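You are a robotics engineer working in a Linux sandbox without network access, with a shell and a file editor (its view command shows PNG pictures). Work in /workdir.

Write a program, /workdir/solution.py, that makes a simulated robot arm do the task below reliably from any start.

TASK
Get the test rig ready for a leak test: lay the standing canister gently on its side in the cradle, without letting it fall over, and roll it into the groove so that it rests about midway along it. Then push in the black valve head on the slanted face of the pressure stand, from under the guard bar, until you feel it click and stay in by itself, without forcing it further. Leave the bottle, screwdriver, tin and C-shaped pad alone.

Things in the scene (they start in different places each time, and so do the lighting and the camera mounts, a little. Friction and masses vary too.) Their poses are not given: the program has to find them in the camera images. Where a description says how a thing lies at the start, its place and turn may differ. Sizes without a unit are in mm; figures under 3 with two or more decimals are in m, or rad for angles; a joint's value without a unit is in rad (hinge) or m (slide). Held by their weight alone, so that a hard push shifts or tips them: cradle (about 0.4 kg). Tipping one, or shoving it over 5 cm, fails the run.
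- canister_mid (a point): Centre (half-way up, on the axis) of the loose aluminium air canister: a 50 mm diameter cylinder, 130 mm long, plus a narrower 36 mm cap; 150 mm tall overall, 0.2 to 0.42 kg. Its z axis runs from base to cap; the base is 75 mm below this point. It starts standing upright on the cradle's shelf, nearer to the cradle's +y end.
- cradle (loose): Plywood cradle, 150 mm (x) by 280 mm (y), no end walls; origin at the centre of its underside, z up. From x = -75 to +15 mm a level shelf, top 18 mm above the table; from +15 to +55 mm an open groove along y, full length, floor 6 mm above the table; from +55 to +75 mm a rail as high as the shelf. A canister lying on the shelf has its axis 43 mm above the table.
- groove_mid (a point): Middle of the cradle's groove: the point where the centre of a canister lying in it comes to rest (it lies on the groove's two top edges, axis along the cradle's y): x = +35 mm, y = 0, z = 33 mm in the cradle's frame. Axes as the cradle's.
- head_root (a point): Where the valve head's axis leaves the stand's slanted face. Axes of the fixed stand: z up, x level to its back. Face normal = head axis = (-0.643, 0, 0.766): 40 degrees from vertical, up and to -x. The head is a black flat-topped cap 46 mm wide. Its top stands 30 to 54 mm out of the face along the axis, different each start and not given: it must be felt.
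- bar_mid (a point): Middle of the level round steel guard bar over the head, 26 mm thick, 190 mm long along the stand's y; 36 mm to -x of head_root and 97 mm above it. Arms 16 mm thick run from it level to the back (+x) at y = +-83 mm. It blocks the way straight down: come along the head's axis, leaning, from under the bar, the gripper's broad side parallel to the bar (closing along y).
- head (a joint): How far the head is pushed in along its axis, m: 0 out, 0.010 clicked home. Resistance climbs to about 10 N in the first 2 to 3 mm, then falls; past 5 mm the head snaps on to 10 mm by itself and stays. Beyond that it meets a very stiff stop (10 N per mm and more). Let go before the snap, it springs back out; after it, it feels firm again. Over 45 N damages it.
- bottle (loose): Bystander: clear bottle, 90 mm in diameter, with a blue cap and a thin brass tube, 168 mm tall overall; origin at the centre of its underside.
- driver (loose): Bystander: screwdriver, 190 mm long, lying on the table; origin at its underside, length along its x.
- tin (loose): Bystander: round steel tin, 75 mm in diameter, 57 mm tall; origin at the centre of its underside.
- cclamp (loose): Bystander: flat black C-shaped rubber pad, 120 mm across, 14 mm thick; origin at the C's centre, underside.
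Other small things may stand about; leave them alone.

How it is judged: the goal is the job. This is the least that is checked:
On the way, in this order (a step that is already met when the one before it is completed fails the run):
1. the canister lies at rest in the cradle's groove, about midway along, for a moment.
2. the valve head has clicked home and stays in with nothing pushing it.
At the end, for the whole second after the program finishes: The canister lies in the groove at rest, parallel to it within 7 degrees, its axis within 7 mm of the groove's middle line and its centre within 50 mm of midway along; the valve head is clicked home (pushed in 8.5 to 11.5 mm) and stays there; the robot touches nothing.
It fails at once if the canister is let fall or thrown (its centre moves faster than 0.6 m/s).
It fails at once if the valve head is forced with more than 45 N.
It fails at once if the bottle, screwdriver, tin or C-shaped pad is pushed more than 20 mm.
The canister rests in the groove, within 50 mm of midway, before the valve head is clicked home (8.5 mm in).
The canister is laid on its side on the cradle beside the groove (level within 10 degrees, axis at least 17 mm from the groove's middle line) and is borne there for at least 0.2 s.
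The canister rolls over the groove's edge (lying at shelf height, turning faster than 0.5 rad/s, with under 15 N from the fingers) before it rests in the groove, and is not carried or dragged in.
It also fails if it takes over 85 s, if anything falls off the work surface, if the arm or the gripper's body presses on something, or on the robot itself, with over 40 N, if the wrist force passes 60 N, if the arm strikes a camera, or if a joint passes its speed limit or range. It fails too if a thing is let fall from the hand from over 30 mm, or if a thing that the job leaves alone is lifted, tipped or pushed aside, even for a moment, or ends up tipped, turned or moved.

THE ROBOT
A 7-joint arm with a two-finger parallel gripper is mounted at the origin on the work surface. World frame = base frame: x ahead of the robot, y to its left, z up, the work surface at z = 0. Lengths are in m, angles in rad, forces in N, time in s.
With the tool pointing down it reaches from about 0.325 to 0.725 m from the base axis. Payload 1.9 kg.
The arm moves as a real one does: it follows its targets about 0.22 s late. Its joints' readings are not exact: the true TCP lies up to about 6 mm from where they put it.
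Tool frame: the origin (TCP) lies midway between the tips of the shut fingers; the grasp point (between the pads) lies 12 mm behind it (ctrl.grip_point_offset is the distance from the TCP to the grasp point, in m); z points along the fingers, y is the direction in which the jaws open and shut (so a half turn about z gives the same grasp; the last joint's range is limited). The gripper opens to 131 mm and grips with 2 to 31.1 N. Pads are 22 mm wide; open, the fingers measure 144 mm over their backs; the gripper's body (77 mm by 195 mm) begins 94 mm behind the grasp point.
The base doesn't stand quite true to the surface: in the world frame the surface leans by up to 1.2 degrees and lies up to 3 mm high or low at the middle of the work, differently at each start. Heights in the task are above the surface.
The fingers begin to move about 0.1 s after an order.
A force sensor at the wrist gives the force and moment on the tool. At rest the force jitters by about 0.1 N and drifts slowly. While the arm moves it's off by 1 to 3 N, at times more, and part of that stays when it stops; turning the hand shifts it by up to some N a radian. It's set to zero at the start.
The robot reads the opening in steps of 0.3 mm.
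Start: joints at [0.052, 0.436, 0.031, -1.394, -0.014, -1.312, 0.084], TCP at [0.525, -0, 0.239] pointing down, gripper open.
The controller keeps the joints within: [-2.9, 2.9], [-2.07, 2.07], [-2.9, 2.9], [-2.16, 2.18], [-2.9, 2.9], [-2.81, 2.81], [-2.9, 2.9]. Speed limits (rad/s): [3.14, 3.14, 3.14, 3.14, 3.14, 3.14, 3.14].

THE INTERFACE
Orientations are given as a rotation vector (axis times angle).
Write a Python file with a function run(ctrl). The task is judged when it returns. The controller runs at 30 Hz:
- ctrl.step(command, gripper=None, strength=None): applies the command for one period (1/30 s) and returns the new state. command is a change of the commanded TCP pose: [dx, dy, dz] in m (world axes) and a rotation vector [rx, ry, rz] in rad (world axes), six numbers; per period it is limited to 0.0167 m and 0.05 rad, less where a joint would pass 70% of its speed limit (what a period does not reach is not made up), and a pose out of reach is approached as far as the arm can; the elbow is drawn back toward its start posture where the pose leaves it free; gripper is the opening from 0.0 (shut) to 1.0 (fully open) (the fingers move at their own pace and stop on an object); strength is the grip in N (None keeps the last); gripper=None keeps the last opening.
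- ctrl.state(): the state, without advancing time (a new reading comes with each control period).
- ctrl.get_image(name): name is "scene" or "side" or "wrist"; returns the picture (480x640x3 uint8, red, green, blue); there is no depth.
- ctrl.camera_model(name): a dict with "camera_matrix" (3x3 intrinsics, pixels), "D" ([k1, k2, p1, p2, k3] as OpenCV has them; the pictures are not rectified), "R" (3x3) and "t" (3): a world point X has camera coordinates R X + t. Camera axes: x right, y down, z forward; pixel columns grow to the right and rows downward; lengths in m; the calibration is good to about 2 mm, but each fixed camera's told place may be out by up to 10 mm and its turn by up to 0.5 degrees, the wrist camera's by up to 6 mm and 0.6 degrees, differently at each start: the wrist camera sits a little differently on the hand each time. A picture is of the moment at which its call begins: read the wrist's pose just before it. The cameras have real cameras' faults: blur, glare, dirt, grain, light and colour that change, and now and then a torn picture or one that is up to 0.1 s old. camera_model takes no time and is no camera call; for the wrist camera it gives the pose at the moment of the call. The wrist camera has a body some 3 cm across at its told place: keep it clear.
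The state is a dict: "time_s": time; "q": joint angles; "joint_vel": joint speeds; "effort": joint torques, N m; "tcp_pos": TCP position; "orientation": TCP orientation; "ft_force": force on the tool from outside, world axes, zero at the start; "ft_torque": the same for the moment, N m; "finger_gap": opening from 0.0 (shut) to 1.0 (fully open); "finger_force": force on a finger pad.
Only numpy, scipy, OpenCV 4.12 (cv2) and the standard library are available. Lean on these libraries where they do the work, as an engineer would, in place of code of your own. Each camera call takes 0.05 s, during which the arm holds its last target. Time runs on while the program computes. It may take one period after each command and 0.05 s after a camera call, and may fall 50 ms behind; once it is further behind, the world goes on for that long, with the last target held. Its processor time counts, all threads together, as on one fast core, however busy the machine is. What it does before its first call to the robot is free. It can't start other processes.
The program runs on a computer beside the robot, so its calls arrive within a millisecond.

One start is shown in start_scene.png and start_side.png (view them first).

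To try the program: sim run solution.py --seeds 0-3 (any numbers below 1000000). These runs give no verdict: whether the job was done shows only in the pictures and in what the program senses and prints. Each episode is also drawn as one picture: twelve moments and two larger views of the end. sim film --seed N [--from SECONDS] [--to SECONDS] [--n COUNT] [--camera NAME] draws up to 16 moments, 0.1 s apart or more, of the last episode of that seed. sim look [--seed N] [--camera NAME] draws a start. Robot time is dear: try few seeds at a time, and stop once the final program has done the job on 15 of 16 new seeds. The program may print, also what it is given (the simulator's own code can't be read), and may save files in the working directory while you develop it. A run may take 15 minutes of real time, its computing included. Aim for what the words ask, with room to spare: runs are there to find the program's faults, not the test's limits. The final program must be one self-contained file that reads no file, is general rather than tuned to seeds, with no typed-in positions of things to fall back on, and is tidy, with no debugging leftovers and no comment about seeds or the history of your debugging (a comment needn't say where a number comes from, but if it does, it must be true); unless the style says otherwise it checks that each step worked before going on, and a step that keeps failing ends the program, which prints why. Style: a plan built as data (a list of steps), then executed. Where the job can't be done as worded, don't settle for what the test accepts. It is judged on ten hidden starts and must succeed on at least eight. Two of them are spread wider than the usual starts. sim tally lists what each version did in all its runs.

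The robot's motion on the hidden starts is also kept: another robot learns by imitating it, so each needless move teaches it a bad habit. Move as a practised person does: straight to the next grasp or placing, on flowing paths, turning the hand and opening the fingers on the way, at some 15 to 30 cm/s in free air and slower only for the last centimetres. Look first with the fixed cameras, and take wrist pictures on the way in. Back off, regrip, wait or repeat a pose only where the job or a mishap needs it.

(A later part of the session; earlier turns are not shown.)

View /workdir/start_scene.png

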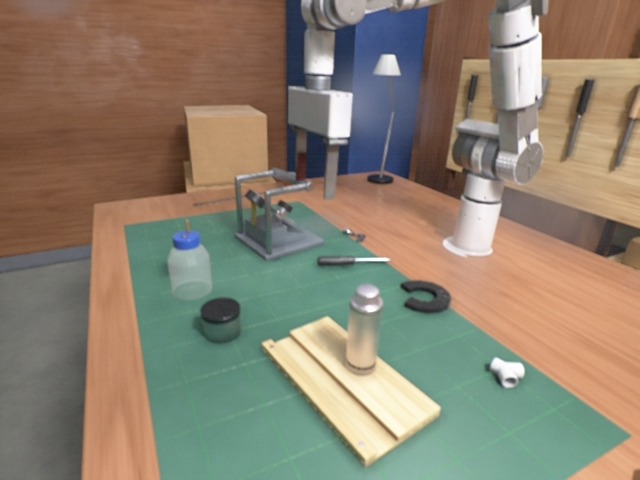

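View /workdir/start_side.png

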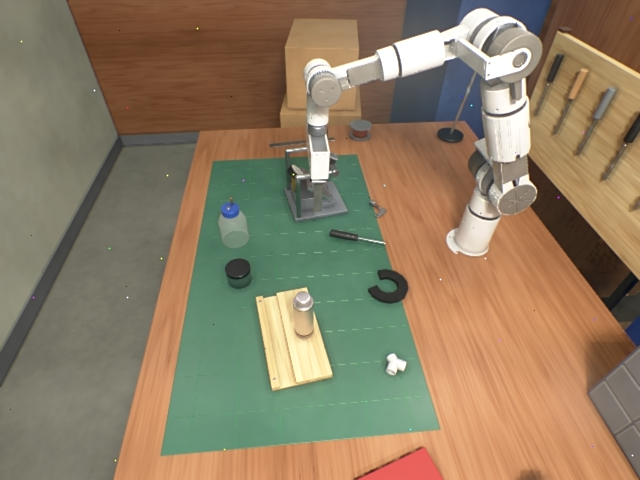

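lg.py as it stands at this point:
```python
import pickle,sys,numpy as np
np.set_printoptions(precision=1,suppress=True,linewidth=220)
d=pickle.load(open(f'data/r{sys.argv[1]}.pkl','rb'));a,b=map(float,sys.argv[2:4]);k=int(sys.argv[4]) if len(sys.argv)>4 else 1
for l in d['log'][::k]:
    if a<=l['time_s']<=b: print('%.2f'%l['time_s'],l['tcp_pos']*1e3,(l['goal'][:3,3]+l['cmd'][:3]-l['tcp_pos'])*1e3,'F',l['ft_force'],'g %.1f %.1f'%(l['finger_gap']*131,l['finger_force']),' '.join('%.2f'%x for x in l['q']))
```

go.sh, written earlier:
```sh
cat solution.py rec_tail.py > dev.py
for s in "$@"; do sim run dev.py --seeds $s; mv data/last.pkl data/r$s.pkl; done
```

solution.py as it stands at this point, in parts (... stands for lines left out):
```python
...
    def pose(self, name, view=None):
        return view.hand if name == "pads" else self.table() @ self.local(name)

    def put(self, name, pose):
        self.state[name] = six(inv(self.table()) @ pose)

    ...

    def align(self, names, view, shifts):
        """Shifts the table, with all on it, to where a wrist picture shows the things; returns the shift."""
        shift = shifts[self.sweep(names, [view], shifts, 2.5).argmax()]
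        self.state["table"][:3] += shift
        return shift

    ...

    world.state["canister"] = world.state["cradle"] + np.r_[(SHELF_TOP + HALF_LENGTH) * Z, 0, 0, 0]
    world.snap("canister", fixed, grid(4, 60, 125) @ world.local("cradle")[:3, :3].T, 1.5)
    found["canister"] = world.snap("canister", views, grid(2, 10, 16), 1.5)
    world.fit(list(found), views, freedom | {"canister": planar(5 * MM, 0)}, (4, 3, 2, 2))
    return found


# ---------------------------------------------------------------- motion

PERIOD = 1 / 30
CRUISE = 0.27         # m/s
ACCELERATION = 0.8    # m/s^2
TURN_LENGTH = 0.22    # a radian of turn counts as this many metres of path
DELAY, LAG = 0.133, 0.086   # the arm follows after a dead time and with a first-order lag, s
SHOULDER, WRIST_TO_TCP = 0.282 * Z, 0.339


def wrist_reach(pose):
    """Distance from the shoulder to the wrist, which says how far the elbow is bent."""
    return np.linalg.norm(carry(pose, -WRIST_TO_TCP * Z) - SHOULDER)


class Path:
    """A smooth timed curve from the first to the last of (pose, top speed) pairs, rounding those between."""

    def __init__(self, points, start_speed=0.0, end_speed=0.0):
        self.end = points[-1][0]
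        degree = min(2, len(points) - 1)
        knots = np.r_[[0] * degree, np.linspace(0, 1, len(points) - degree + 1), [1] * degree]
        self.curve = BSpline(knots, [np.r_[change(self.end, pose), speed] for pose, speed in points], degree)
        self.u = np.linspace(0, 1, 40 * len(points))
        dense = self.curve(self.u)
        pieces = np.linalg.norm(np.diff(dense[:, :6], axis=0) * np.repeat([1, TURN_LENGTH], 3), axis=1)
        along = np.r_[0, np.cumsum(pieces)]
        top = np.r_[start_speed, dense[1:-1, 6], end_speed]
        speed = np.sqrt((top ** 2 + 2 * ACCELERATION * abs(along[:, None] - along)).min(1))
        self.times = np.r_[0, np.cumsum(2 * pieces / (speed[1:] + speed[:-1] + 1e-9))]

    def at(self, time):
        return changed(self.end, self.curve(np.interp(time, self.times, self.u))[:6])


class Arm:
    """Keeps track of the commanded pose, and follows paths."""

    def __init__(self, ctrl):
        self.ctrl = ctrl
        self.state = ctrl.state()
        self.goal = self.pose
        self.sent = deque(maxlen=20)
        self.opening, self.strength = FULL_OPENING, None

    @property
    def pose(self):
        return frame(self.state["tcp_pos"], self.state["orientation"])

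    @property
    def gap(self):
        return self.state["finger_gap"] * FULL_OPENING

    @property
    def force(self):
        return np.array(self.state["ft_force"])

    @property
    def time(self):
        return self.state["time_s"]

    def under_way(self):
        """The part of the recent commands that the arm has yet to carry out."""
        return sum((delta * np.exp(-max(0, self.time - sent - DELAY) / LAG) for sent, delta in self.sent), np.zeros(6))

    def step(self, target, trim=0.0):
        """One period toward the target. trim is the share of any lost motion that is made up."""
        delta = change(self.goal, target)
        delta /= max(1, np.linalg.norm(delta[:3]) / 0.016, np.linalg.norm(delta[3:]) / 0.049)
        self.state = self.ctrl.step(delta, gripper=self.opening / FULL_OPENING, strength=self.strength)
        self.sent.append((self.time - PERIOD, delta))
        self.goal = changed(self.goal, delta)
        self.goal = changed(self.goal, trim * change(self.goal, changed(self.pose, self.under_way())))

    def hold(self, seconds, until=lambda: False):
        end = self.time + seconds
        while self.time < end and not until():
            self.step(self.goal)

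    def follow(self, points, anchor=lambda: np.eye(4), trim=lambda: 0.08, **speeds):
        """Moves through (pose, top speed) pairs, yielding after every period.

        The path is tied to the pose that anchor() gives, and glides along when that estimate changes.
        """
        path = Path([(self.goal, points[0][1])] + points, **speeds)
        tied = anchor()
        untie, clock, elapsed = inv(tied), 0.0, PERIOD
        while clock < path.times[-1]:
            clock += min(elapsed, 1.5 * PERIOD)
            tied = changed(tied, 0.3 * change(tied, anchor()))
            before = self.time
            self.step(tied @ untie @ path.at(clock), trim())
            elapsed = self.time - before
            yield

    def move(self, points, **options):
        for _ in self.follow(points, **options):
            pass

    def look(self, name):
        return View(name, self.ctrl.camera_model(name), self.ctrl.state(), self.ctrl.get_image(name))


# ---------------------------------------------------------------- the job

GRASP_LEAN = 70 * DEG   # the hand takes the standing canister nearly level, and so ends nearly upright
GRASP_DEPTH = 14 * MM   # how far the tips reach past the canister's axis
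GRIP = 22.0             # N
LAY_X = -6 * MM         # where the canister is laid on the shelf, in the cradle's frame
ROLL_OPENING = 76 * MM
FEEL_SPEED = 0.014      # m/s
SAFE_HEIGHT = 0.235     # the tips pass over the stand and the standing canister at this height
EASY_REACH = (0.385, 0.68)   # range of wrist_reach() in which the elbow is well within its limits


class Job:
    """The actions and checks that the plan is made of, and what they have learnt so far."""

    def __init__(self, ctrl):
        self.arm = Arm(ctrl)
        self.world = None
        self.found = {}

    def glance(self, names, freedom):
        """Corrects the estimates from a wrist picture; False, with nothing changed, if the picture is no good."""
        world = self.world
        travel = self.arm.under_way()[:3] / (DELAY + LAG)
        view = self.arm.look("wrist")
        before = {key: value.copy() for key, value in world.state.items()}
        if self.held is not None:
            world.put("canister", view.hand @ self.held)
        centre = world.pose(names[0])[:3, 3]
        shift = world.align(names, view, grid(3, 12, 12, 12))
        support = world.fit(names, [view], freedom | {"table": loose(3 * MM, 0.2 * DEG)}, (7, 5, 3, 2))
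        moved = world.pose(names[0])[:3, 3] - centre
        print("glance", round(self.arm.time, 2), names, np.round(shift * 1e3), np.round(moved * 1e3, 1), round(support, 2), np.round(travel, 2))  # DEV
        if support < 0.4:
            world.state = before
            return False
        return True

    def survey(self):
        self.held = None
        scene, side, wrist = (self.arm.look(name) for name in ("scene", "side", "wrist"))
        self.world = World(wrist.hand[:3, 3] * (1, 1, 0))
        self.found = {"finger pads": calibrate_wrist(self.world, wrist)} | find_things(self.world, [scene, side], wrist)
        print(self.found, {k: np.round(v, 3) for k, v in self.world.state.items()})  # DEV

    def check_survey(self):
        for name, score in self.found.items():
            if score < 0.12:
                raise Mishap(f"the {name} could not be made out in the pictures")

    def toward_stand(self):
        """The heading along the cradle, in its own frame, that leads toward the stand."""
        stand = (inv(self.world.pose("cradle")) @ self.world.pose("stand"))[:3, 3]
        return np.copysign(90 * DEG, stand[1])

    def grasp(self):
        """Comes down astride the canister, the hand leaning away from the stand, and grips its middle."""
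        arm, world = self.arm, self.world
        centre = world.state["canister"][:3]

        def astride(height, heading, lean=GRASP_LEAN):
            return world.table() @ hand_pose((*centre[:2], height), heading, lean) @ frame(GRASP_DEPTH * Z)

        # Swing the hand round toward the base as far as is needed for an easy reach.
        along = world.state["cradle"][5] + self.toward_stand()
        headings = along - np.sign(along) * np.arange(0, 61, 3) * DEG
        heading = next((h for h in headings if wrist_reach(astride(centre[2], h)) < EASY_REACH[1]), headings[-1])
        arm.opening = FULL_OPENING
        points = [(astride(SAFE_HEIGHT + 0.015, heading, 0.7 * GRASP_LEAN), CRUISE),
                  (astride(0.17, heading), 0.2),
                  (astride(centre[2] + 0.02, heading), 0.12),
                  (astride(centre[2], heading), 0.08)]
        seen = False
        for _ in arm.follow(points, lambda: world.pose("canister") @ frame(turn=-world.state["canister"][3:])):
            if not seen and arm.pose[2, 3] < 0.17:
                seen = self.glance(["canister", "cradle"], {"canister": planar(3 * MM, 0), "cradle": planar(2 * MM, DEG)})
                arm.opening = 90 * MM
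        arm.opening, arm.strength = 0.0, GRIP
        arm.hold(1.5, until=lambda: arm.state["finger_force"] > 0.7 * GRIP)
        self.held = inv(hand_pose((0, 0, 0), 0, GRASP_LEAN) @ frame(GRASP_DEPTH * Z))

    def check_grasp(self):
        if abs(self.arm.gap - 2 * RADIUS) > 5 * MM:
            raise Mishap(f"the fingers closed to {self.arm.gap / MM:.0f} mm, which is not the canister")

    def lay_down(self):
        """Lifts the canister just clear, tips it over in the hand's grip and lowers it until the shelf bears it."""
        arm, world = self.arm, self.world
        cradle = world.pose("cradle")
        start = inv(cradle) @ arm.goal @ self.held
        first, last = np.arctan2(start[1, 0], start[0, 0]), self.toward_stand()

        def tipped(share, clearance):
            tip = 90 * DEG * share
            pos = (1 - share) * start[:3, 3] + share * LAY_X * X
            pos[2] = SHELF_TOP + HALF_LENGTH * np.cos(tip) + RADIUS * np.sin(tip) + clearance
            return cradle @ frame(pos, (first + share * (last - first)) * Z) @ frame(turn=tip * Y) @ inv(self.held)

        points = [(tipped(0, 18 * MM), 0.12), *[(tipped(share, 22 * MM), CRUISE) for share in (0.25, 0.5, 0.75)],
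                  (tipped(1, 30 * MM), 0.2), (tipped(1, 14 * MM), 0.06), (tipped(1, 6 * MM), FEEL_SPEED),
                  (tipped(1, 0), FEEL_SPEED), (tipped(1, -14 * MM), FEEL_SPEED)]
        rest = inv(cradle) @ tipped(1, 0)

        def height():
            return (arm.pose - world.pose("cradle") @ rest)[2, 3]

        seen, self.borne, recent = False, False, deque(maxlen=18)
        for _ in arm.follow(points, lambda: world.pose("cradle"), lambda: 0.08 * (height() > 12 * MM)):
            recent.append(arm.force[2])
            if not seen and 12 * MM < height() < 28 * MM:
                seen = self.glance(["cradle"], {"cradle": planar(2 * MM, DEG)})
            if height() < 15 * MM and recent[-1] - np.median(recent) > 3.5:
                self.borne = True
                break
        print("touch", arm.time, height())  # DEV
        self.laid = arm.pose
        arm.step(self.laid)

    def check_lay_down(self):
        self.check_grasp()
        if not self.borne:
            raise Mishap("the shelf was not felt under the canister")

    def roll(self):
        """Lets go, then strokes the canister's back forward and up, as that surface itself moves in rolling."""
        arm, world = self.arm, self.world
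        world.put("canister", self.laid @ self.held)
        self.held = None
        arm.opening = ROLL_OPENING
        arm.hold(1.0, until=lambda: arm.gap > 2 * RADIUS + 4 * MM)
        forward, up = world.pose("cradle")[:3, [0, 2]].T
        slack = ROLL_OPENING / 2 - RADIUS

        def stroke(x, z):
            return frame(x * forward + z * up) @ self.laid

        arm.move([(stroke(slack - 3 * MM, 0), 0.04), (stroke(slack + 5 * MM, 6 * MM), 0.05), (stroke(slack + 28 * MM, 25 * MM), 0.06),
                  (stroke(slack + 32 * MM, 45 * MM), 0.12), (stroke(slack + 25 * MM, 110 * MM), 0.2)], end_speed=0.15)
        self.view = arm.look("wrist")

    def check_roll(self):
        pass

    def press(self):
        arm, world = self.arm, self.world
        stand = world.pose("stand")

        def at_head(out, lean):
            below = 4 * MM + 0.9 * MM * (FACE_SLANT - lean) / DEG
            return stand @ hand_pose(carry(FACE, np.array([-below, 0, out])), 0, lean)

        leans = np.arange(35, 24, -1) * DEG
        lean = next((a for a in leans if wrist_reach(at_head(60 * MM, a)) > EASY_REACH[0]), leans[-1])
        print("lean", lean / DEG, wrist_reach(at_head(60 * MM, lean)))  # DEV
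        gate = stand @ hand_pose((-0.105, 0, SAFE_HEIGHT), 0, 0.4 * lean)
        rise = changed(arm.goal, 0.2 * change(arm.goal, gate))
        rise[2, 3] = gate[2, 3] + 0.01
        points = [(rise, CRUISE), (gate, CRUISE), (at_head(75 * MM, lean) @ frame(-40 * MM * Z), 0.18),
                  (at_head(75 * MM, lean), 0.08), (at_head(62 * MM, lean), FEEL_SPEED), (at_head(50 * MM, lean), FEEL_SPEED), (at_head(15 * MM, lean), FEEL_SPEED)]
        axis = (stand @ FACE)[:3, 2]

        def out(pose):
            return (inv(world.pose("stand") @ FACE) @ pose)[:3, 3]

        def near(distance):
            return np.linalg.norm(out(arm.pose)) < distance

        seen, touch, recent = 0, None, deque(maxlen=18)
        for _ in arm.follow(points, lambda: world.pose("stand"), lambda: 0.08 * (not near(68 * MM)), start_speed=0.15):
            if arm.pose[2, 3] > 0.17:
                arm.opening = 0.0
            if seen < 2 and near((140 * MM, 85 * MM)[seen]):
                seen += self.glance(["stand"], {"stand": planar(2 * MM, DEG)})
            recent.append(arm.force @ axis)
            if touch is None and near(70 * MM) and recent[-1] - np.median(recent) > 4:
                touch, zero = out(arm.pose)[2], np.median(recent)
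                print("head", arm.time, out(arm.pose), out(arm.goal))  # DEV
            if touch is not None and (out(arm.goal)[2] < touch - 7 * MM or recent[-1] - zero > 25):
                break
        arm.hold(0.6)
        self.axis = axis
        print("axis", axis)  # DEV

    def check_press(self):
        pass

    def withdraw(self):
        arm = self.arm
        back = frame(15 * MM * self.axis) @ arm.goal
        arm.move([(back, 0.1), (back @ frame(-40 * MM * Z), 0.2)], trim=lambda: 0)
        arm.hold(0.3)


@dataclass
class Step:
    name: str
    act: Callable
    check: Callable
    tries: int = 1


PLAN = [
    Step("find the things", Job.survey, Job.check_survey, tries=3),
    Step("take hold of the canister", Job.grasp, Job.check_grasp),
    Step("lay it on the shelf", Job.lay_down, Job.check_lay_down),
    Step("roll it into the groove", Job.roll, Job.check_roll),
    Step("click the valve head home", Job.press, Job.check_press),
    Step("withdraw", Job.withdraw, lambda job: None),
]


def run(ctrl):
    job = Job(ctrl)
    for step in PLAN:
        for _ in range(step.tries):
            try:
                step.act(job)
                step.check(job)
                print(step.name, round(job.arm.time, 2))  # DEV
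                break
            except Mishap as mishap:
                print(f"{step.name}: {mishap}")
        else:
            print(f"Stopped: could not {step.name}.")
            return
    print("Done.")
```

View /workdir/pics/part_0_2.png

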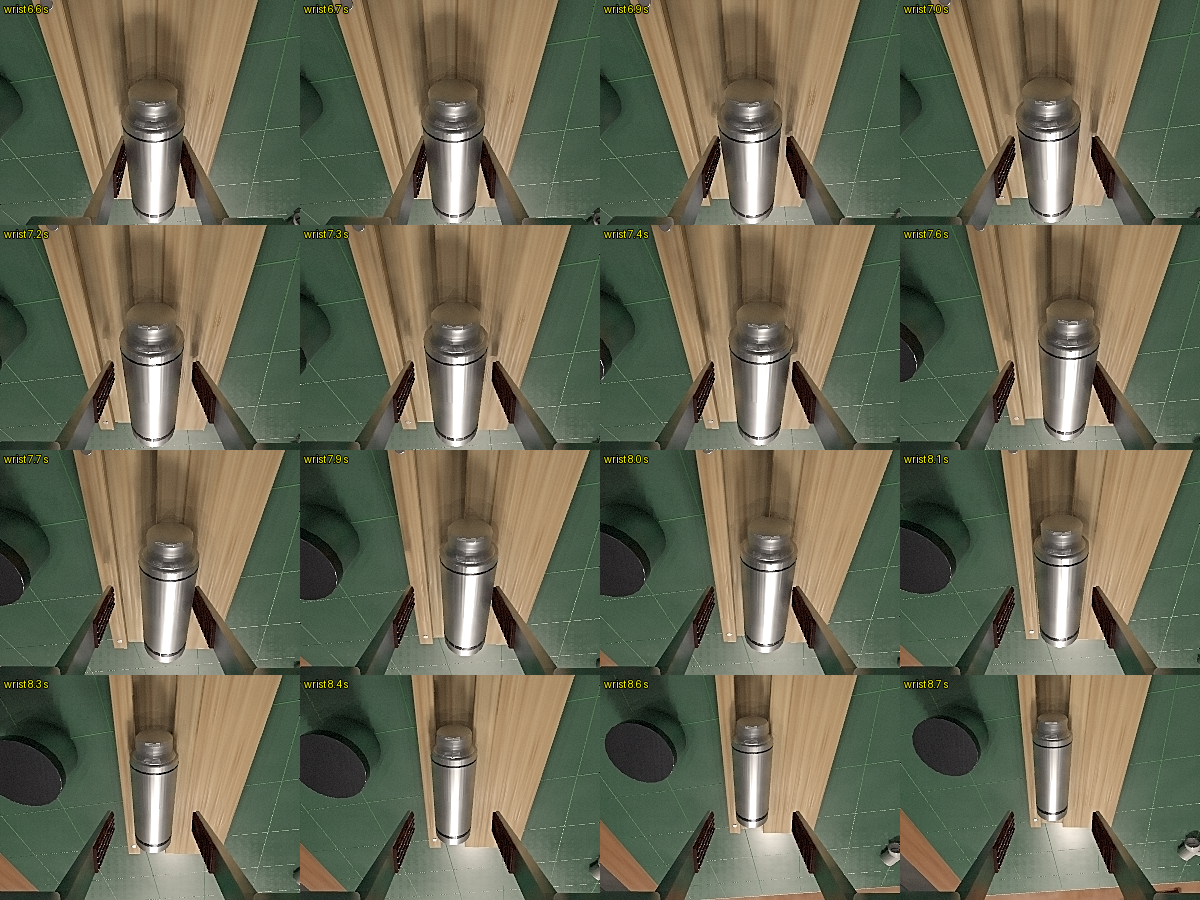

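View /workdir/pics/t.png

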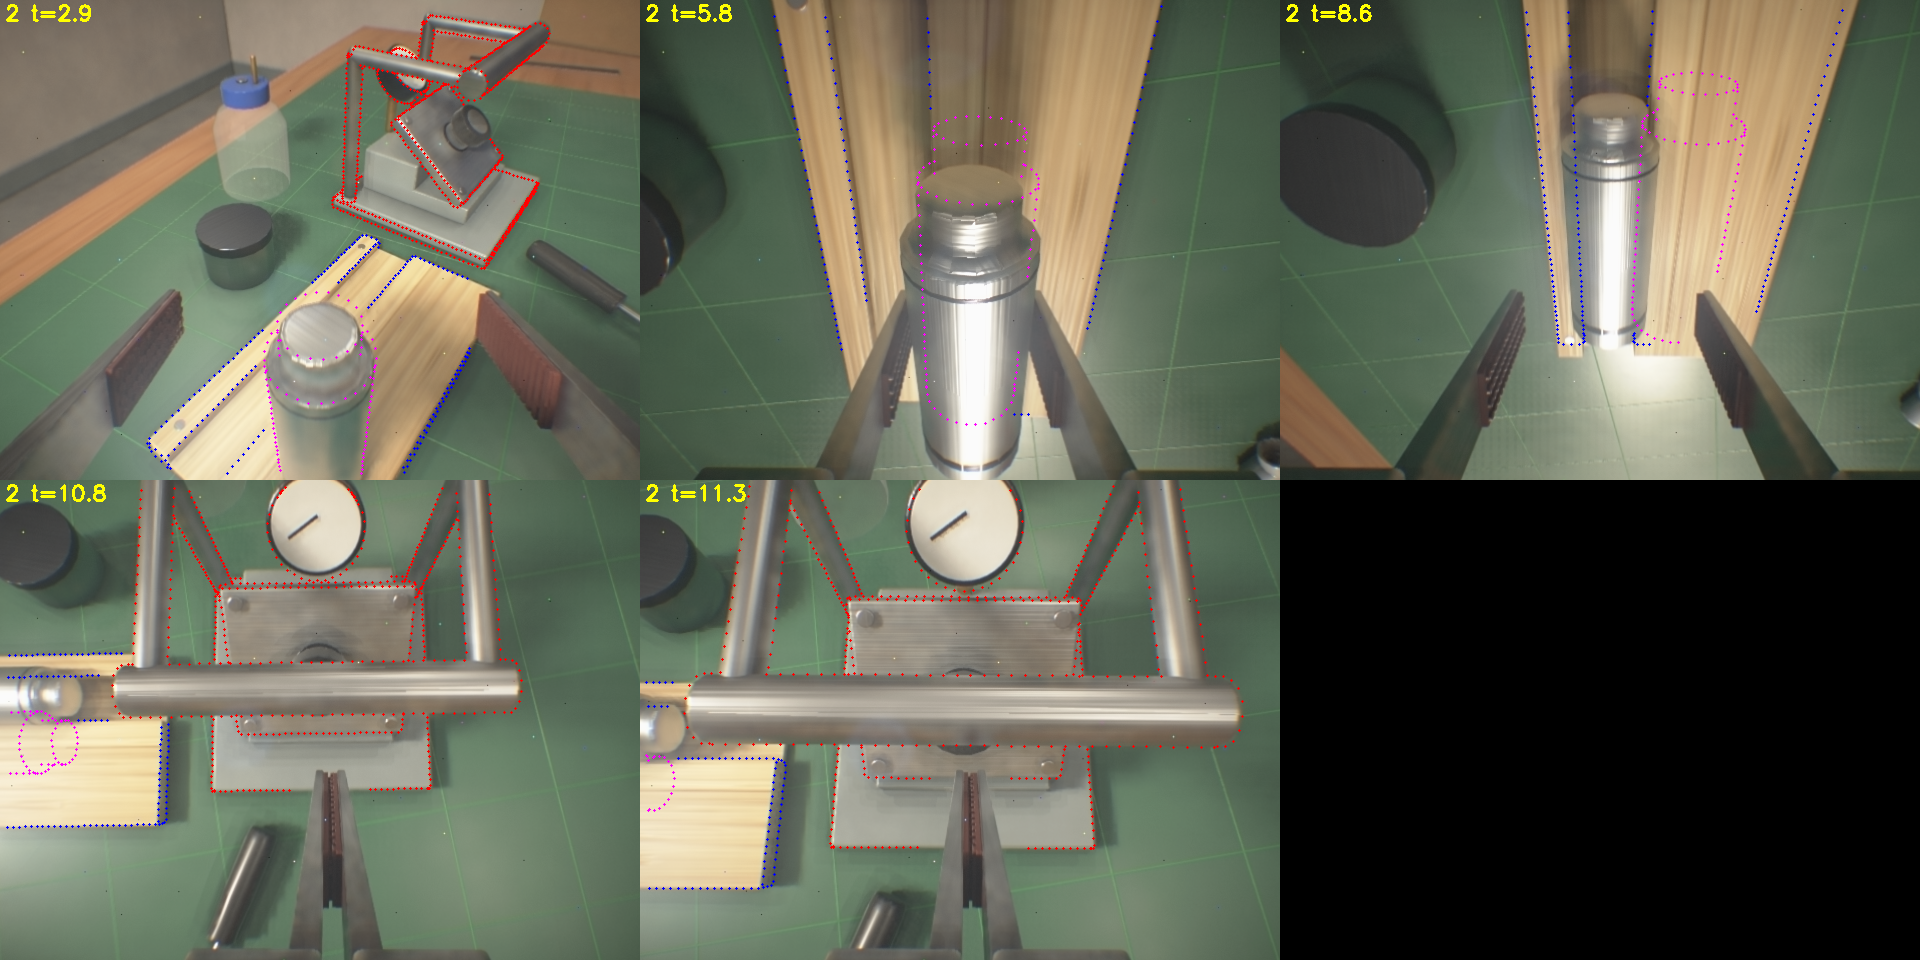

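```bash
cd /workdir; python3 - <<'E'
s=open('solution.py').read()
s=s.replace('''        shift = shifts[self.sweep(names, [view], shifts, 2.5).argmax()]
''','''        size = (shifts ** 2).sum(1)
        shift = shifts[(self.sweep(names, [view], shifts, 2.5) * (1 - 0.25 * size / size.max())).argmax()]
''')
s=s.replace('''    found["canister"] = world.snap("canister", views, grid(2, 10, 16), 1.5)
''','''    found["canister"] = world.snap("canister", views, grid(2, 10, 16), 1.5)
    if world.relative("canister", "cradle")[0, 3] > 0:   # it stands on the shelf, which is the -x side
        world.state["cradle"][5] += np.pi
''')
s=s.replace('''    def put(self, name, pose):''','''    def relative(self, name, base):
        return inv(self.local(base)) @ self.local(name)

    def put(self, name, pose):''')
a=s.index("# ---------------------------------------------------------------- motion")
s=s[:a]+'''# ---------------------------------------------------------------- motion

PERIOD = 1 / 30
CRUISE = 0.27                # m/s
ACCELERATION = 0.8           # m/s^2
TURN_LENGTH = 0.22           # a radian of turn counts as this many metres of path
DELAY, LAG = 0.116, 0.111    # the arm follows after a dead time and with a first-order lag, s
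KNOCK = 28.0                 # N; more than any contact that the job needs
SHOULDER, WRIST_TO_TCP = 0.282 * Z, 0.339


def length(delta):
    """Size of a shift and turn, as metres of path."""
    return np.linalg.norm(delta * np.repeat([1, TURN_LENGTH], 3), axis=-1)


def wrist_reach(pose):
    """Distance from the shoulder to the wrist, which says how far the elbow is bent."""
    return np.linalg.norm(carry(pose, -WRIST_TO_TCP * Z) - SHOULDER)


class Path:
    """A smooth timed curve from the first to the last of (pose, top speed) pairs, rounding those between."""

    def __init__(self, points, start_speed, end_speed):
        self.end = points[-1][0]
        degree = min(2, len(points) - 1)
        knots = np.r_[[0] * degree, np.linspace(0, 1, len(points) - degree + 1), [1] * degree]
        self.curve = BSpline(knots, [np.r_[change(self.end, pose), speed] for pose, speed in points], degree)
        self.u = np.linspace(0, 1, 40 * len(points))
        dense = self.curve(self.u)
        pieces = length(np.diff(dense[:, :6], axis=0))
        along = np.r_[0, np.cumsum(pieces)]
        top = np.r_[start_speed, dense[1:-1, 6], end_speed]
        speed = np.sqrt((top ** 2 + 2 * ACCELERATION * abs(along[:, None] - along)).min(1))
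        self.times = np.r_[0, np.cumsum(2 * pieces / (speed[1:] + speed[:-1] + 1e-9))]

    def at(self, time):
        return changed(self.end, self.curve(np.interp(time, self.times, self.u))[:6])


class Arm:
    """Keeps track of the commanded pose, and follows paths."""

    def __init__(self, ctrl):
        self.ctrl = ctrl
        self.state = ctrl.state()
        self.goal = self.pose
        self.sent = deque(maxlen=24)
        self.forces = deque([np.zeros(3)], maxlen=18)
        self.speed = 0.0
        self.opening, self.strength = FULL_OPENING, None

    @property
    def pose(self):
        return frame(self.state["tcp_pos"], self.state["orientation"])

    @property
    def gap(self):
        return self.state["finger_gap"] * FULL_OPENING

    @property
    def force(self):
        return np.array(self.state["ft_force"])

    @property
    def time(self):
        return self.state["time_s"]

    def usual_force(self):
        """The force reading of the last half second or so, against which a touch stands out."""
        return np.median(self.forces, axis=0)

    def under_way(self):
        """The part of the recent commands that the arm has yet to carry out."""
        parts = (delta * np.exp(-max(0, self.time - sent - DELAY) / LAG) for sent, delta in self.sent)
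        return sum(parts, np.zeros(6))

    def step(self, target):
        """One period toward the target. Motion that the controller has dropped is noticed and made up."""
        delta = change(self.goal, target)
        delta /= max(1, np.linalg.norm(delta[:3]) / 0.016, np.linalg.norm(delta[3:]) / 0.049)
        self.state = self.ctrl.step(delta, gripper=self.opening / FULL_OPENING, strength=self.strength)
        self.sent.append((self.time - PERIOD, delta))
        self.forces.append(self.force)
        self.goal = changed(self.goal, delta)
        coming = self.under_way()
        lost = change(self.goal, changed(self.pose, coming))
        doubt = 0.3 * MM + 0.12 * length(coming)
        self.goal = changed(self.goal, 0.1 * lost * (1 - doubt / max(length(lost), doubt)))

    def halt(self):
        """Calls back what is under way, so that the arm settles where it is now."""
        self.speed = 0.0
        self.step(self.pose)

    def hold(self, seconds, until=lambda: False):
        target, end, self.speed = self.goal, self.time + seconds, 0.0
        while self.time < end and not until():
            self.step(target)

    def follow(self, points, anchor=lambda: np.eye(4), end_speed=0.0):
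        """Moves through (pose, top speed) pairs, yielding after every period.

        The path is tied to the pose that anchor() gives, and glides along when that estimate changes.
        """
        path = Path([(self.goal, points[0][1])] + points, self.speed, end_speed)
        tied = anchor()
        untie, clock, elapsed, self.speed = inv(tied), 0.0, PERIOD, 0.0
        limit = max(KNOCK, np.linalg.norm(self.force) + 5)
        while clock < path.times[-1]:
            clock += min(elapsed, 1.5 * PERIOD)
            tied = changed(tied, 0.3 * change(tied, anchor()))
            before = self.time
            self.step(tied @ untie @ path.at(clock))
            elapsed = self.time - before
            if np.linalg.norm(self.force) > limit:
                self.halt()
                raise Mishap("the hand ran into something")
            yield
        self.speed = end_speed

    def move(self, points, **options):
        for _ in self.follow(points, **options):
            pass

    def look(self, name):
        return View(name, self.ctrl.camera_model(name), self.ctrl.state(), self.ctrl.get_image(name))


# ---------------------------------------------------------------- the job

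SAFE_HEIGHT = 0.235          # the tips pass over the stand and the standing canister at this height
EASY_REACH = (0.385, 0.68)   # range of wrist_reach() in which the elbow is well within its limits
GRASP_LEAN = 70 * DEG        # the hand takes the standing canister nearly level, and so ends nearly upright
GRASP_DEPTH = 14 * MM        # how far the tips reach past the canister's axis
HELD = inv(hand_pose((0, 0, 0), 0, GRASP_LEAN) @ frame(GRASP_DEPTH * Z))   # the canister's pose in the hand
GRIP = 22.0                  # N
LAY_X = -3 * MM              # where the canister is laid on the shelf, in the cradle's frame
LAY_SPEED, PRESS_SPEED = 0.012, 0.018
TOUCH = 3.5                  # N
ROLL_OPENING = 76 * MM
# The rolling stroke, from where the rear pad meets the canister: (forward mm, up mm, top speed).
# The back of a rolling cylinder rises as fast as it advances; the pad does the same, so it need not slide.
STROKE = [(-1, 0, 0.045), (7, 8, 0.05), (17, 18, 0.06), (30, 28, 0.07), (32, 45, 0.12), (25, 110, 0.2)]
PRESS_LEANS = np.arange(35, 24, -1) * DEG   # the leans, best first, at which the fingers pass under the bar
PRESS_DEPTH = 7 * MM         # from the first touch: past the snap, short of the stop


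class Job:
    """The actions and checks that the plan is made of, and what they have learnt so far."""

    def __init__(self, ctrl):
        self.arm = Arm(ctrl)
        self.world = None
        self.found = {}            # how well each thing agreed with the first pictures
        self.first_table = None    # the table as estimated from them
        self.holding = False
        self.borne = False
        self.clicked = False
        self.doubted = False

    def glance(self, names, reach=12):
        """Corrects the estimates from a wrist picture; False, with nothing changed, if the picture is no good."""
        world, travel = self.world, unit(self.arm.under_way()[:3])
        view = self.arm.look("wrist")
        if self.holding:
            world.put("canister", view.hand @ HELD)
        before = {key: value.copy() for key, value in world.state.items()}
        place = world.pose(names[0])[:3, 3]
        world.align(names, view, grid(3, reach, reach, reach))
        freedom = {name: planar(2.5 * MM, 0 if name == "canister" else DEG) for name in names}
        support = world.fit(names, [view], freedom | {"table": loose(3 * MM, 0.2 * DEG)}, (7, 5, 3, 2))
        moved = world.pose(names[0])[:3, 3] - place
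        print("  glance %.2f" % self.arm.time, names[0], np.round(moved * 1e3, 1), "late %.1f sup %.2f v %.2f" % (moved @ travel * 1e3, support, np.linalg.norm(self.arm.under_way()[:3]) / .227))  # DEV
        # An old picture shows things too far ahead: that is believed only if the next one shows it too.
        self.doubted = moved @ travel > 6 * MM and not self.doubted
        if support < 0.35 or self.doubted:
            world.state = before
            return False
        return True

    def toward_stand(self):
        """The heading along the cradle, in its own frame, that leads toward the stand."""
        return np.copysign(90 * DEG, self.world.relative("stand", "cradle")[1, 3])

    def survey(self):
        scene, side, wrist = (self.arm.look(name) for name in ("scene", "side", "wrist"))
        self.world = World(wrist.hand[:3, 3] * (1, 1, 0))
        self.found = {"finger pads": calibrate_wrist(self.world, wrist)}
        self.found |= find_things(self.world, [scene, side], wrist)
        self.first_table = self.world.state["table"].copy()
        print({k: round(float(v), 2) for k, v in self.found.items()}, {k: np.round(self.world.state[k][[0, 1, 5]], 3).tolist() for k in ("cradle", "stand", "canister")})  # DEV

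    def check_survey(self):
        for name, score in self.found.items():
            if score < 0.12:
                raise Mishap(f"the {name} could not be made out in the pictures")

    def grasp(self):
        """Comes down astride the canister, the hand on the side away from the stand, and grips its middle."""
        arm, world = self.arm, self.world
        x, y, middle = world.state["canister"][:3]

        def astride(height, heading, lean=GRASP_LEAN):
            return world.table() @ hand_pose((x, y, height), heading, lean) @ frame(GRASP_DEPTH * Z)

        # The wrist is swung round toward the base as far as is needed for an easy reach.
        along = np.angle(np.exp(1j * (world.state["cradle"][5] + self.toward_stand())))
        headings = along - np.sign(along) * np.arange(0, 61, 3) * DEG
        heading = next((h for h in headings if wrist_reach(astride(middle, h)) < EASY_REACH[1]), headings[-1])
        points = [(astride(SAFE_HEIGHT + 0.015, heading, 0.7 * GRASP_LEAN), CRUISE),
                  (astride(0.17, heading), 0.2),
                  (astride(middle + 0.02, heading), 0.12),
                  (astride(middle, heading), 0.08)]
        seen = False
        for _ in arm.follow(points, lambda: world.pose("canister")):
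            if not seen and middle + 0.03 < arm.pose[2, 3] < 0.17:
                seen = self.glance(["canister", "cradle"])
                arm.opening = 90 * MM
        arm.opening, arm.strength = 0.0, GRIP
        arm.hold(1.5, until=lambda: arm.state["finger_force"] > 0.7 * GRIP)
        self.holding = True

    def check_grasp(self):
        if abs(self.arm.gap - 2 * RADIUS) > 5 * MM:
            raise Mishap(f"the fingers are {self.arm.gap / MM:.0f} mm apart, so they do not hold the canister")

    def let_go_and_look(self):
        arm = self.arm
        arm.opening, self.holding = FULL_OPENING, False
        arm.hold(1.0, until=lambda: arm.gap > 0.9 * FULL_OPENING)
        arm.move([(frame((SAFE_HEIGHT - arm.goal[2, 3]) * Z) @ arm.goal, 0.2)])
        arm.hold(0.5)
        self.survey()
        self.check_survey()

    def lay_down(self):
        """Lifts the canister just clear, tips it over in a firm grip and lowers it until the shelf bears it."""
        arm, world = self.arm, self.world
        cradle = world.pose("cradle")
        start = inv(cradle) @ arm.goal @ HELD
        first, last = np.arctan2(start[1, 0], start[0, 0]), self.toward_stand()

        def tipped(share, clearance):
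            tip = 90 * DEG * share
            pos = (1 - share) * start[:3, 3] + share * LAY_X * X
            pos[2] = SHELF_TOP + HALF_LENGTH * np.cos(tip) + RADIUS * np.sin(tip) + clearance
            return cradle @ frame(pos, (first + share * (last - first)) * Z) @ frame(turn=tip * Y) @ inv(HELD)

        points = [(tipped(0, 18 * MM), 0.15),
                  *[(tipped(share, 22 * MM), CRUISE) for share in (0.25, 0.5, 0.75)],
                  (tipped(1, 30 * MM), 0.2), (tipped(1, 14 * MM), 0.06),
                  *[(tipped(1, clearance * MM), LAY_SPEED) for clearance in (6, 0, -14)]]
        seen = self.borne = False
        for _ in arm.follow(points, lambda: world.pose("cradle")):
            clearance = (inv(world.pose("cradle")) @ arm.pose @ HELD)[2, 3] - SHELF_TOP - RADIUS
            if not seen and 12 * MM < clearance < 26 * MM:
                seen = self.glance(["cradle"])
            if clearance < 12 * MM and (arm.force - arm.usual_force())[2] > TOUCH:
                self.borne = True
                break
        print("  touch %.2f clearance %.1f" % (arm.time, clearance * 1e3))  # DEV
        world.put("canister", arm.pose @ HELD)
        arm.halt()

    def check_lay_down(self):
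        self.check_grasp()
        if not self.borne:
            raise Mishap("the shelf was not felt under the canister")

    def roll(self):
        """Lets go, and rolls the canister over the groove's edge with the rear pad, rising clear after it."""
        arm, world = self.arm, self.world
        arm.opening, self.holding = ROLL_OPENING, False
        arm.hold(1.0, until=lambda: arm.gap > 2 * RADIUS + 4 * MM)
        forward, up = world.pose("cradle")[:3, [0, 2]].T
        meeting = frame((ROLL_OPENING / 2 - RADIUS) * forward) @ world.pose("canister") @ inv(HELD)
        arm.move([(frame((x * forward + z * up) * MM) @ meeting, speed) for x, z, speed in STROKE], end_speed=0.15)

    def check_roll(self):
        """Looks for the canister along the groove and all over the shelf."""
        world = self.world
        lying = frame(turn=self.toward_stand() * Z) @ frame(turn=90 * DEG * Y)
        on_shelf = grid(2.5, 35, 60) + (-20 * MM, 0, SHELF_TOP + RADIUS)
        places = np.vstack([grid(2.5, 2.5, 60, 2.5) + GROOVE_MID, on_shelf])
        cradle = world.pose("cradle")
        world.put("canister", cradle @ frame(GROOVE_MID) @ lying)
        for _ in range(3):
            shifts = (places - GROOVE_MID) @ cradle[:3, :3].T
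            scores = world.sweep(["canister"], [self.arm.look("wrist")], shifts, 2.5, 6 * MM)
            place = places[scores.argmax()]
            print("  rolled", np.round(place * 1e3), round(scores.max(), 2), round(scores[-len(on_shelf):].max(), 2))  # DEV
            if place[0] > GROOVE_MID[0] - 7 * MM:
                break
            self.arm.hold(0.3)
        world.put("canister", cradle @ frame(place) @ lying)
        if place[0] < GROOVE_MID[0] - 7 * MM:
            raise Mishap("the canister is still on the shelf")
        if abs(place[1]) > 45 * MM:
            raise Mishap(f"the canister lies {abs(place[1]) / MM:.0f} mm from midway")

    def straddle_again(self):
        """Comes down around the lying canister, ready for another stroke."""
        around = self.world.pose("canister") @ inv(HELD)
        self.arm.move([(frame(0.07 * Z) @ around, 0.15), (frame(0.04 * Z) @ around, 0.1), (around, 0.03)])

    def press(self):
        """Slips the shut fingers under the bar, feels for the head along its axis and pushes until it snaps."""
        arm, world = self.arm, self.world
        arriving = arm.gap > 10 * MM
        if arriving:
            world.state["table"] = self.first_table.copy()
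        stand = world.pose("stand")
        axis = (stand @ FACE)[:3, 2]

        def at_head(out, lean):
            """The more upright the hand, the lower on the head it pushes, to keep clear of the bar."""
            below = (4 + 0.9 * (FACE_SLANT - lean) / DEG) * MM
            return stand @ hand_pose(carry(FACE, np.array([-below, 0, out])), 0, lean)

        # Close to the base the elbow cannot bend enough for the full lean.
        lean = next((a for a in PRESS_LEANS if wrist_reach(at_head(60 * MM, a)) > EASY_REACH[0]), PRESS_LEANS[-1])
        print("  lean %.0f reach %.3f" % (lean / DEG, wrist_reach(at_head(60 * MM, lean))))  # DEV
        points = [(at_head(75 * MM, lean), 0.08), *[(at_head(out * MM, lean), PRESS_SPEED) for out in (62, 50, 12)]]
        if arriving:
            gate = stand @ hand_pose((-0.105, 0, SAFE_HEIGHT), 0, 0.4 * lean)
            rise = changed(arm.goal, 0.2 * change(arm.goal, gate))
            rise[2, 3] = gate[2, 3] + 0.01
            points = [(rise, CRUISE), (gate, CRUISE), (points[0][0] @ frame(-40 * MM * Z), 0.18)] + points

        looks = deque([(145 * MM, 18), (85 * MM, 9)])   # distance from head_root, and how far to search in mm
        touch, zero, peak, self.clicked = None, None, 0.0, False
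        for _ in arm.follow(points, lambda: world.pose("stand")):
            if arm.pose[2, 3] > 0.17:
                arm.opening = 0.0
            distance = np.linalg.norm((inv(world.pose("stand") @ FACE) @ arm.pose)[:3, 3])
            if touch is None:
                if looks and 70 * MM < distance < looks[0][0] and self.glance(["stand"], looks[0][1]):
                    looks.popleft()
                zero = arm.usual_force()
                if distance < 75 * MM and (arm.force - zero) @ axis > TOUCH:
                    touch = arm.pose[:3, 3]
                    print("  head %.2f" % arm.time, np.round((inv(world.pose("stand") @ FACE) @ arm.pose)[:3, 3] * 1e3, 1))  # DEV
            else:
                peak = max(peak, (arm.force - zero) @ axis)
                if (touch - arm.goal[:3, 3]) @ axis > PRESS_DEPTH:
                    break
        if touch is None:
            raise Mishap("the valve head was not felt")

        # The click: the resistance rises, then is gone while the fingers are still in.
        resting, pushes = arm.goal, deque([peak] * 4, maxlen=4)
        for _ in range(24):
            arm.step(resting)
            pushes.append((arm.force - zero) @ axis)
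            peak = max(peak, pushes[-1])
            if peak > 5 and np.mean(pushes) < 0.25 * peak and (touch - arm.pose[:3, 3]) @ axis > 5 * MM:
                self.clicked = True
                break
        print("  click %.2f peak %.1f left %.1f depth %.1f" % (arm.time, peak, np.mean(pushes), (touch - arm.pose[:3, 3]) @ axis * 1e3))  # DEV

    def check_press(self):
        if not self.clicked:
            raise Mishap("the valve head was not felt to click")

    def back_off(self):
        """Leaves the head along its axis, and then along the fingers."""
        clear = frame(15 * MM * (self.world.pose("stand") @ FACE)[:3, 2]) @ self.arm.goal
        self.arm.move([(clear, 0.1), (clear @ frame(-40 * MM * Z), 0.2)])
        self.arm.hold(0.25)

    def check_clear(self):
        if np.linalg.norm(self.arm.force) > 8:
            raise Mishap("the hand still touches something")


@dataclass
class Step:
    name: str
    act: Callable
    check: Callable
    tries: int = 1
    before_retry: Callable = lambda job: None


PLAN = [
    Step("find the things", Job.survey, Job.check_survey, tries=4),
    Step("take hold of the canister", Job.grasp, Job.check_grasp, tries=2, before_retry=Job.let_go_and_look),
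    Step("lay the canister on the shelf", Job.lay_down, Job.check_lay_down),
    Step("roll it into the groove", Job.roll, Job.check_roll, tries=3, before_retry=Job.straddle_again),
    Step("click the valve head home", Job.press, Job.check_press, tries=3, before_retry=Job.back_off),
    Step("withdraw", Job.back_off, Job.check_clear),
]


def run(ctrl):
    job = Job(ctrl)
    for step in PLAN:
        for attempt in range(step.tries):
            try:
                if attempt:
                    step.before_retry(job)
                step.act(job)
                step.check(job)
                break
            except Mishap as mishap:
                print(f"Trying to {step.name}: {mishap}.")
        else:
            print(f"Stopped: could not {step.name}.")
            return
    print("Done: the canister lies in the groove and the valve head has clicked home.")
'''
open('solution.py','w').write(s)
E
bash go.sh 11 6; python3 lg.py 11 9.6 15 3
```

```text
seed 11: ran (15.77 s, 0.63 s of it while the program computed)
  peaks (forces smoothed over 0.04 s; joint_speed as a share of its limit): {'wrist_N': 8.02, 'joint_speed': 0.57}
  printed:
    {'finger pads': 0.63, 'stand': 0.3, 'cradle': 0.41, 'canister': 0.34} {'cradle': [0.524, 0.124, -0.181], 'stand': [0.416, -0.253, -0.55], 'canister': [0.508, 0.204, -0.182]}
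      glance 2.92 canister [4.1 3.1 4.1] late -4.1 sup 0.82 v 0.15
      glance 5.70 cradle [-3.1 -6.  -4. ] late 4.1 sup 0.99 v 0.06
      touch 6.68 clearance -1.4
      rolled [35.  8. 31.] 0.26 0.16
      lean 25 reach 0.317
      glance 10.83 stand [-1.4  9.  -3.2] late -0.1 sup 0.60 v 0.15
      glance 11.38 stand [0.1 0.8 0.3] late -0.5 sup 0.62 v 0.06
      head 13.20 [-17.6  -0.6  35. ]
      click 13.50 peak 8.7 left 0.5 depth 5.7
    Done: the canister lies in the groove and the valve head has clicked home.
seed 11 drawn, picture: /workdir/pics/film_20_11.png
1 run
seed 6: ran (16.07 s, 0.64 s of it while the program computed)
  peaks (forces smoothed over 0.04 s; joint_speed as a share of its limit): {'wrist_N': 8.11, 'joint_speed': 0.5}
  printed:
    {'finger pads': 0.54, 'stand': 0.36, 'cradle': 0.48, 'canister': 0.29} {'cradle': [0.674, 0.149, -0.043], 'stand': [0.554, -0.244, 0.118], 'canister': [0.648, 0.09, -0.045]}
      glance 2.86 canister [ 2.8  1.4 -5. ] late 5.0 sup 0.68 v 0.15
      glance 5.54 cradle [ 1.  -6.1  2.3] late -3.6 sup 0.93 v 0.07
      touch 6.76 clearance -1.9
      rolled [38.  8. 31.] 0.2 0.12
      lean 35 reach 0.441
      glance 11.41 stand [-4.6  4.7 -4.5] late 2.4 sup 0.71 v 0.13
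      glance 11.96 stand [ 2.   1.2 -3.9] late 4.5 sup 0.70 v 0.06
      head 13.47 [-9.2 -0.1 40.3]
      click 13.81 peak 8.3 left 0.9 depth 6.4
    Done: the canister lies in the groove and the valve head has clicked home.
seed 6 drawn, picture: /workdir/pics/film_21_6.png
1 run
9.67 [449.  -22.3 232.1] [-28.1 -37.6   3.2] F [ 0.9 -0.2 -1.5] g 0.3 0.0 -0.13 0.24 0.07 -1.68 0.13 -1.19 1.13
9.77 [435.9 -39.8 234.9] [-28.  -37.7   0.3] F [ 0.1 -0.3  0.2] g 0.3 0.0 -0.14 0.22 0.06 -1.71 0.11 -1.19 1.04
9.87 [423.1 -57.4 236.3] [-28.  -37.8  -2. ] F [-0.3  0.5  1.7] g 0.3 0.0 -0.15 0.19 0.04 -1.74 0.09 -1.17 0.96
9.97 [410.2 -75.1 236.6] [-27.7 -37.8  -3.6] F [-0.6  1.2  0.6] g 0.3 0.0 -0.17 0.16 0.02 -1.77 0.07 -1.16 0.87
10.07 [397.4 -92.8 236.1] [-27.4 -37.7  -4.9] F [ 0.6 -0.5  1.8] g 0.3 0.0 -0.18 0.14 0.00 -1.81 0.05 -1.14 0.78
10.17 [ 384.9 -110.5  235.1] [-26.8 -37.5  -6.2] F [0.2 0.3 1.5] g 0.3 0.0 -0.19 0.11 -0.02 -1.84 0.03 -1.11 0.68
10.27 [ 372.6 -128.1  233.4] [-25.9 -37.2  -7.9] F [ 1.3 -0.8  0.8] g 0.3 0.0 -0.21 0.09 -0.04 -1.88 0.02 -1.08 0.59
10.37 [ 360.7 -145.7  231. ] [-24.4 -36.6 -10.3] F [-1.1  0.  -1.6] g 0.3 0.0 -0.22 0.06 -0.06 -1.92 -0.00 -1.04 0.50
10.47 [ 349.6 -163.   227.6] [-21.7 -35.3 -14.1] F [ 1.2  2.2 -0.4] g 0.3 0.0 -0.23 0.04 -0.09 -1.96 -0.02 -0.99 0.40
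10.57 [ 339.8 -179.9  222.5] [-15.2 -30.8 -21.2] F [ 1.   0.8 -0.5] g 0.3 0.0 -0.25 0.02 -0.12 -2.00 -0.03 -0.93 0.31
10.67 [ 332.7 -195.4  214.4] [ -3.2 -19.5 -29.2] F [-1.2  0.6  1.8] g 0.3 0.0 -0.25 0.01 -0.15 -2.06 -0.04 -0.84 0.23
10.77 [ 330.  -205.3  202.4] [  4.9 -13.  -32.6] F [-1.4 -0.3 -0.8] g 0.3 0.0 -0.19 0.01 -0.23 -2.11 -0.05 -0.73 0.19
10.92 [ 333.3 -209.2  181. ] [  6.5  -9.6 -26.3] F [-1.   0.1 -1.4] g 0.3 0.0 0.02 0.08 -0.46 -2.14 0.02 -0.58 0.11
11.02 [ 336.3 -210.1  169.1] [  8.6  -7.9 -30.4] F [-1.2 -0.  -0.4] g 0.3 0.0 0.14 0.14 -0.59 -2.15 0.11 -0.50 0.03
11.12 [ 340.  -210.4  157.2] [  8.8  -8.7 -28.3] F [-1.3  0.  -0.8] g 0.3 0.0 0.21 0.20 -0.68 -2.16 0.24 -0.44 -0.08
11.22 [ 344.3 -212.6  147. ] [  7.7  -8.1 -25.1] F [-0.5 -0.1  0.5] g 0.3 0.0 0.23 0.26 -0.72 -2.16 0.35 -0.40 -0.18
11.32 [ 348.3 -215.4  138.3] [  6.5  -6.8 -20.8] F [-0.3  0.4  0.1] g 0.3 0.0 0.23 0.30 -0.72 -2.16 0.43 -0.36 -0.26
11.47 [ 352.6 -220.3  128.4] [  4.3  -2.8 -13.5] F [-0.4  0.9 -0.5] g 0.3 0.0 0.19 0.33 -0.70 -2.16 0.51 -0.33 -0.34
11.57 [ 354.5 -222.4  124.2] [  4.2  -1.3 -11.4] F [-0.9  0.5 -0.1] g 0.3 0.0 0.17 0.35 -0.69 -2.16 0.54 -0.32 -0.37
11.67 [ 355.9 -223.8  120.1] [ 4.  -0.5 -8.8] F [-0.6 -0.  -0.4] g 0.3 0.0 0.16 0.36 -0.68 -2.16 0.56 -0.31 -0.39
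11.77 [ 356.9 -224.7  116.4] [ 3.9 -0.1 -6.6] F [0.  0.6 0.3] g 0.3 0.0 0.14 0.37 -0.66 -2.16 0.58 -0.30 -0.41
11.87 [ 357.9 -225.5  113.5] [ 3.9  0.  -5. ] F [-1.   0.3  0.6] g 0.3 0.0 0.13 0.37 -0.65 -2.16 0.59 -0.29 -0.42
11.97 [ 359.  -226.1  111.2] [ 3.8  0.  -4.1] F [-0.9  0.7  0.6] g 0.3 0.0 0.12 0.38 -0.64 -2.16 0.60 -0.28 -0.43
12.07 [ 360.1 -226.6  109.3] [ 3.7 -0.1 -3.5] F [-0.7  0.6  0.3] g 0.3 0.0 0.11 0.38 -0.63 -2.16 0.60 -0.28 -0.44
12.17 [ 361.2 -227.1  107.6] [ 3.6 -0.2 -3.2] F [-0.8  0.6  0.3] g 0.3 0.0 0.09 0.38 -0.62 -2.16 0.61 -0.28 -0.45
12.27 [ 362.4 -227.6  106. ] [ 3.4 -0.4 -3. ] F [-0.4  0.2  0.5] g 0.3 0.0 0.08 0.38 -0.61 -2.16 0.62 -0.27 -0.45
12.37 [ 363.4 -228.   104.5] [ 3.4 -0.5 -2.9] F [-0.7 -0.   0.5] g 0.3 0.0 0.07 0.39 -0.60 -2.16 0.62 -0.27 -0.46
12.47 [ 364.3 -228.4  102.9] [ 3.4 -0.7 -2.7] F [-0.5  0.3  0. ] g 0.3 0.0 0.06 0.39 -0.59 -2.16 0.62 -0.26 -0.47
12.57 [ 365.2 -228.9  101.4] [ 3.5 -0.9 -2.5] F [-1.   0.  -0.2] g 0.3 0.0 0.05 0.39 -0.58 -2.16 0.63 -0.26 -0.47
12.67 [ 366.5 -229.5  100.2] [ 3.2 -0.9 -2.7] F [-1.2  0.1 -0.9] g 0.3 0.0 0.04 0.39 -0.57 -2.16 0.63 -0.26 -0.48
12.77 [ 367.8 -230.1   98.9] [ 2.9 -0.9 -2.8] F [-0.4  0.1 -0.3] g 0.3 0.0 0.03 0.39 -0.56 -2.16 0.64 -0.25 -0.48
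12.87 [ 369.  -230.8   97.6] [ 2.7 -0.9 -2.8] F [-0.5  0.4  0.1] g 0.3 0.0 0.02 0.40 -0.55 -2.16 0.64 -0.25 -0.49
12.97 [ 370.1 -231.4   96.3] [ 2.6 -0.9 -2.9] F [-0.6  0.5 -0.3] g 0.3 0.0 0.01 0.40 -0.54 -2.16 0.64 -0.25 -0.49
13.07 [ 371.1 -232.    94.9] [ 2.5 -0.9 -2.9] F [-1.2  0.3  0.2] g 0.3 0.0 0.00 0.40 -0.53 -2.16 0.65 -0.24 -0.50
13.17 [ 372.  -232.6   93.5] [ 2.5 -0.9 -2.9] F [-1.9  1.5  3.1] g 0.3 1.5 -0.00 0.40 -0.52 -2.15 0.65 -0.24 -0.50
13.27 [ 372.7 -233.    92.5] [ 2.8 -1.1 -3.2] F [-4.5  3.2  7.4] g 0.3 4.1 -0.01 0.41 -0.52 -2.15 0.65 -0.24 -0.51
13.37 [ 373.9 -233.7   91.1] [ 2.7 -1.  -3.3] F [-3.   2.4  4.5] g 0.3 2.8 -0.02 0.41 -0.51 -2.15 0.66 -0.23 -0.51
13.47 [ 375.3 -234.5   89.4] [ 1.3 -0.2 -1.6] F [-0.7  0.6 -0.1] g 0.3 0.0 -0.03 0.41 -0.50 -2.15 0.66 -0.23 -0.52
13.57 [ 375.7 -234.9   88.4] [-0.1  0.7  0.8] F [-0.8  0.2  0.3] g 0.3 0.0 -0.03 0.42 -0.49 -2.15 0.66 -0.23 -0.52
13.67 [ 375.7 -234.9   88.4] [-4.4  3.5  8.1] F [-0.7 -0.  -0. ] g 0.3 0.0 -0.03 0.42 -0.50 -2.15 0.66 -0.23 -0.52
13.77 [ 373.4 -233.7   90.8] [-7.1  5.4 15.8] F [-1.   0.8 -0.3] g 0.3 0.0 -0.02 0.41 -0.52 -2.15 0.66 -0.24 -0.51
13.87 [ 370.2 -231.7   97.8] [-9.4  7.  21.3] F [ 0.   0.2 -0.3] g 0.3 0.0 0.02 0.40 -0.55 -2.15 0.65 -0.25 -0.49
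13.97 [ 365.8 -228.5  107.2] [-9.8  6.9 23.6] F [ 0.9  0.8 -0.5] g 0.3 0.0 0.08 0.39 -0.61 -2.15 0.63 -0.28 -0.46
14.07 [ 361.4 -225.2  118.5] [-7.2  4.8 16.9] F [-1.8  0.5  1.6] g 0.3 0.0 0.15 0.37 -0.67 -2.15 0.60 -0.31 -0.43
14.17 [ 357.9 -222.7  127.4] [-3.8  2.3  8.1] F [-1.6 -0.6  0.1] g 0.3 0.0 0.20 0.36 -0.72 -2.14 0.58 -0.33 -0.40
14.27 [ 355.8 -221.3  132.1] [-1.7  0.9  3.4] F [-0.3  0.5  0. ] g 0.3 0.0 0.24 0.35 -0.75 -2.14 0.56 -0.34 -0.38
14.37 [ 354.7 -220.8  134. ] [-0.6  0.4  1.5] F [-0.8  0.1 -0.6] g 0.3 0.0 0.25 0.35 -0.77 -2.14 0.56 -0.35 -0.37
```

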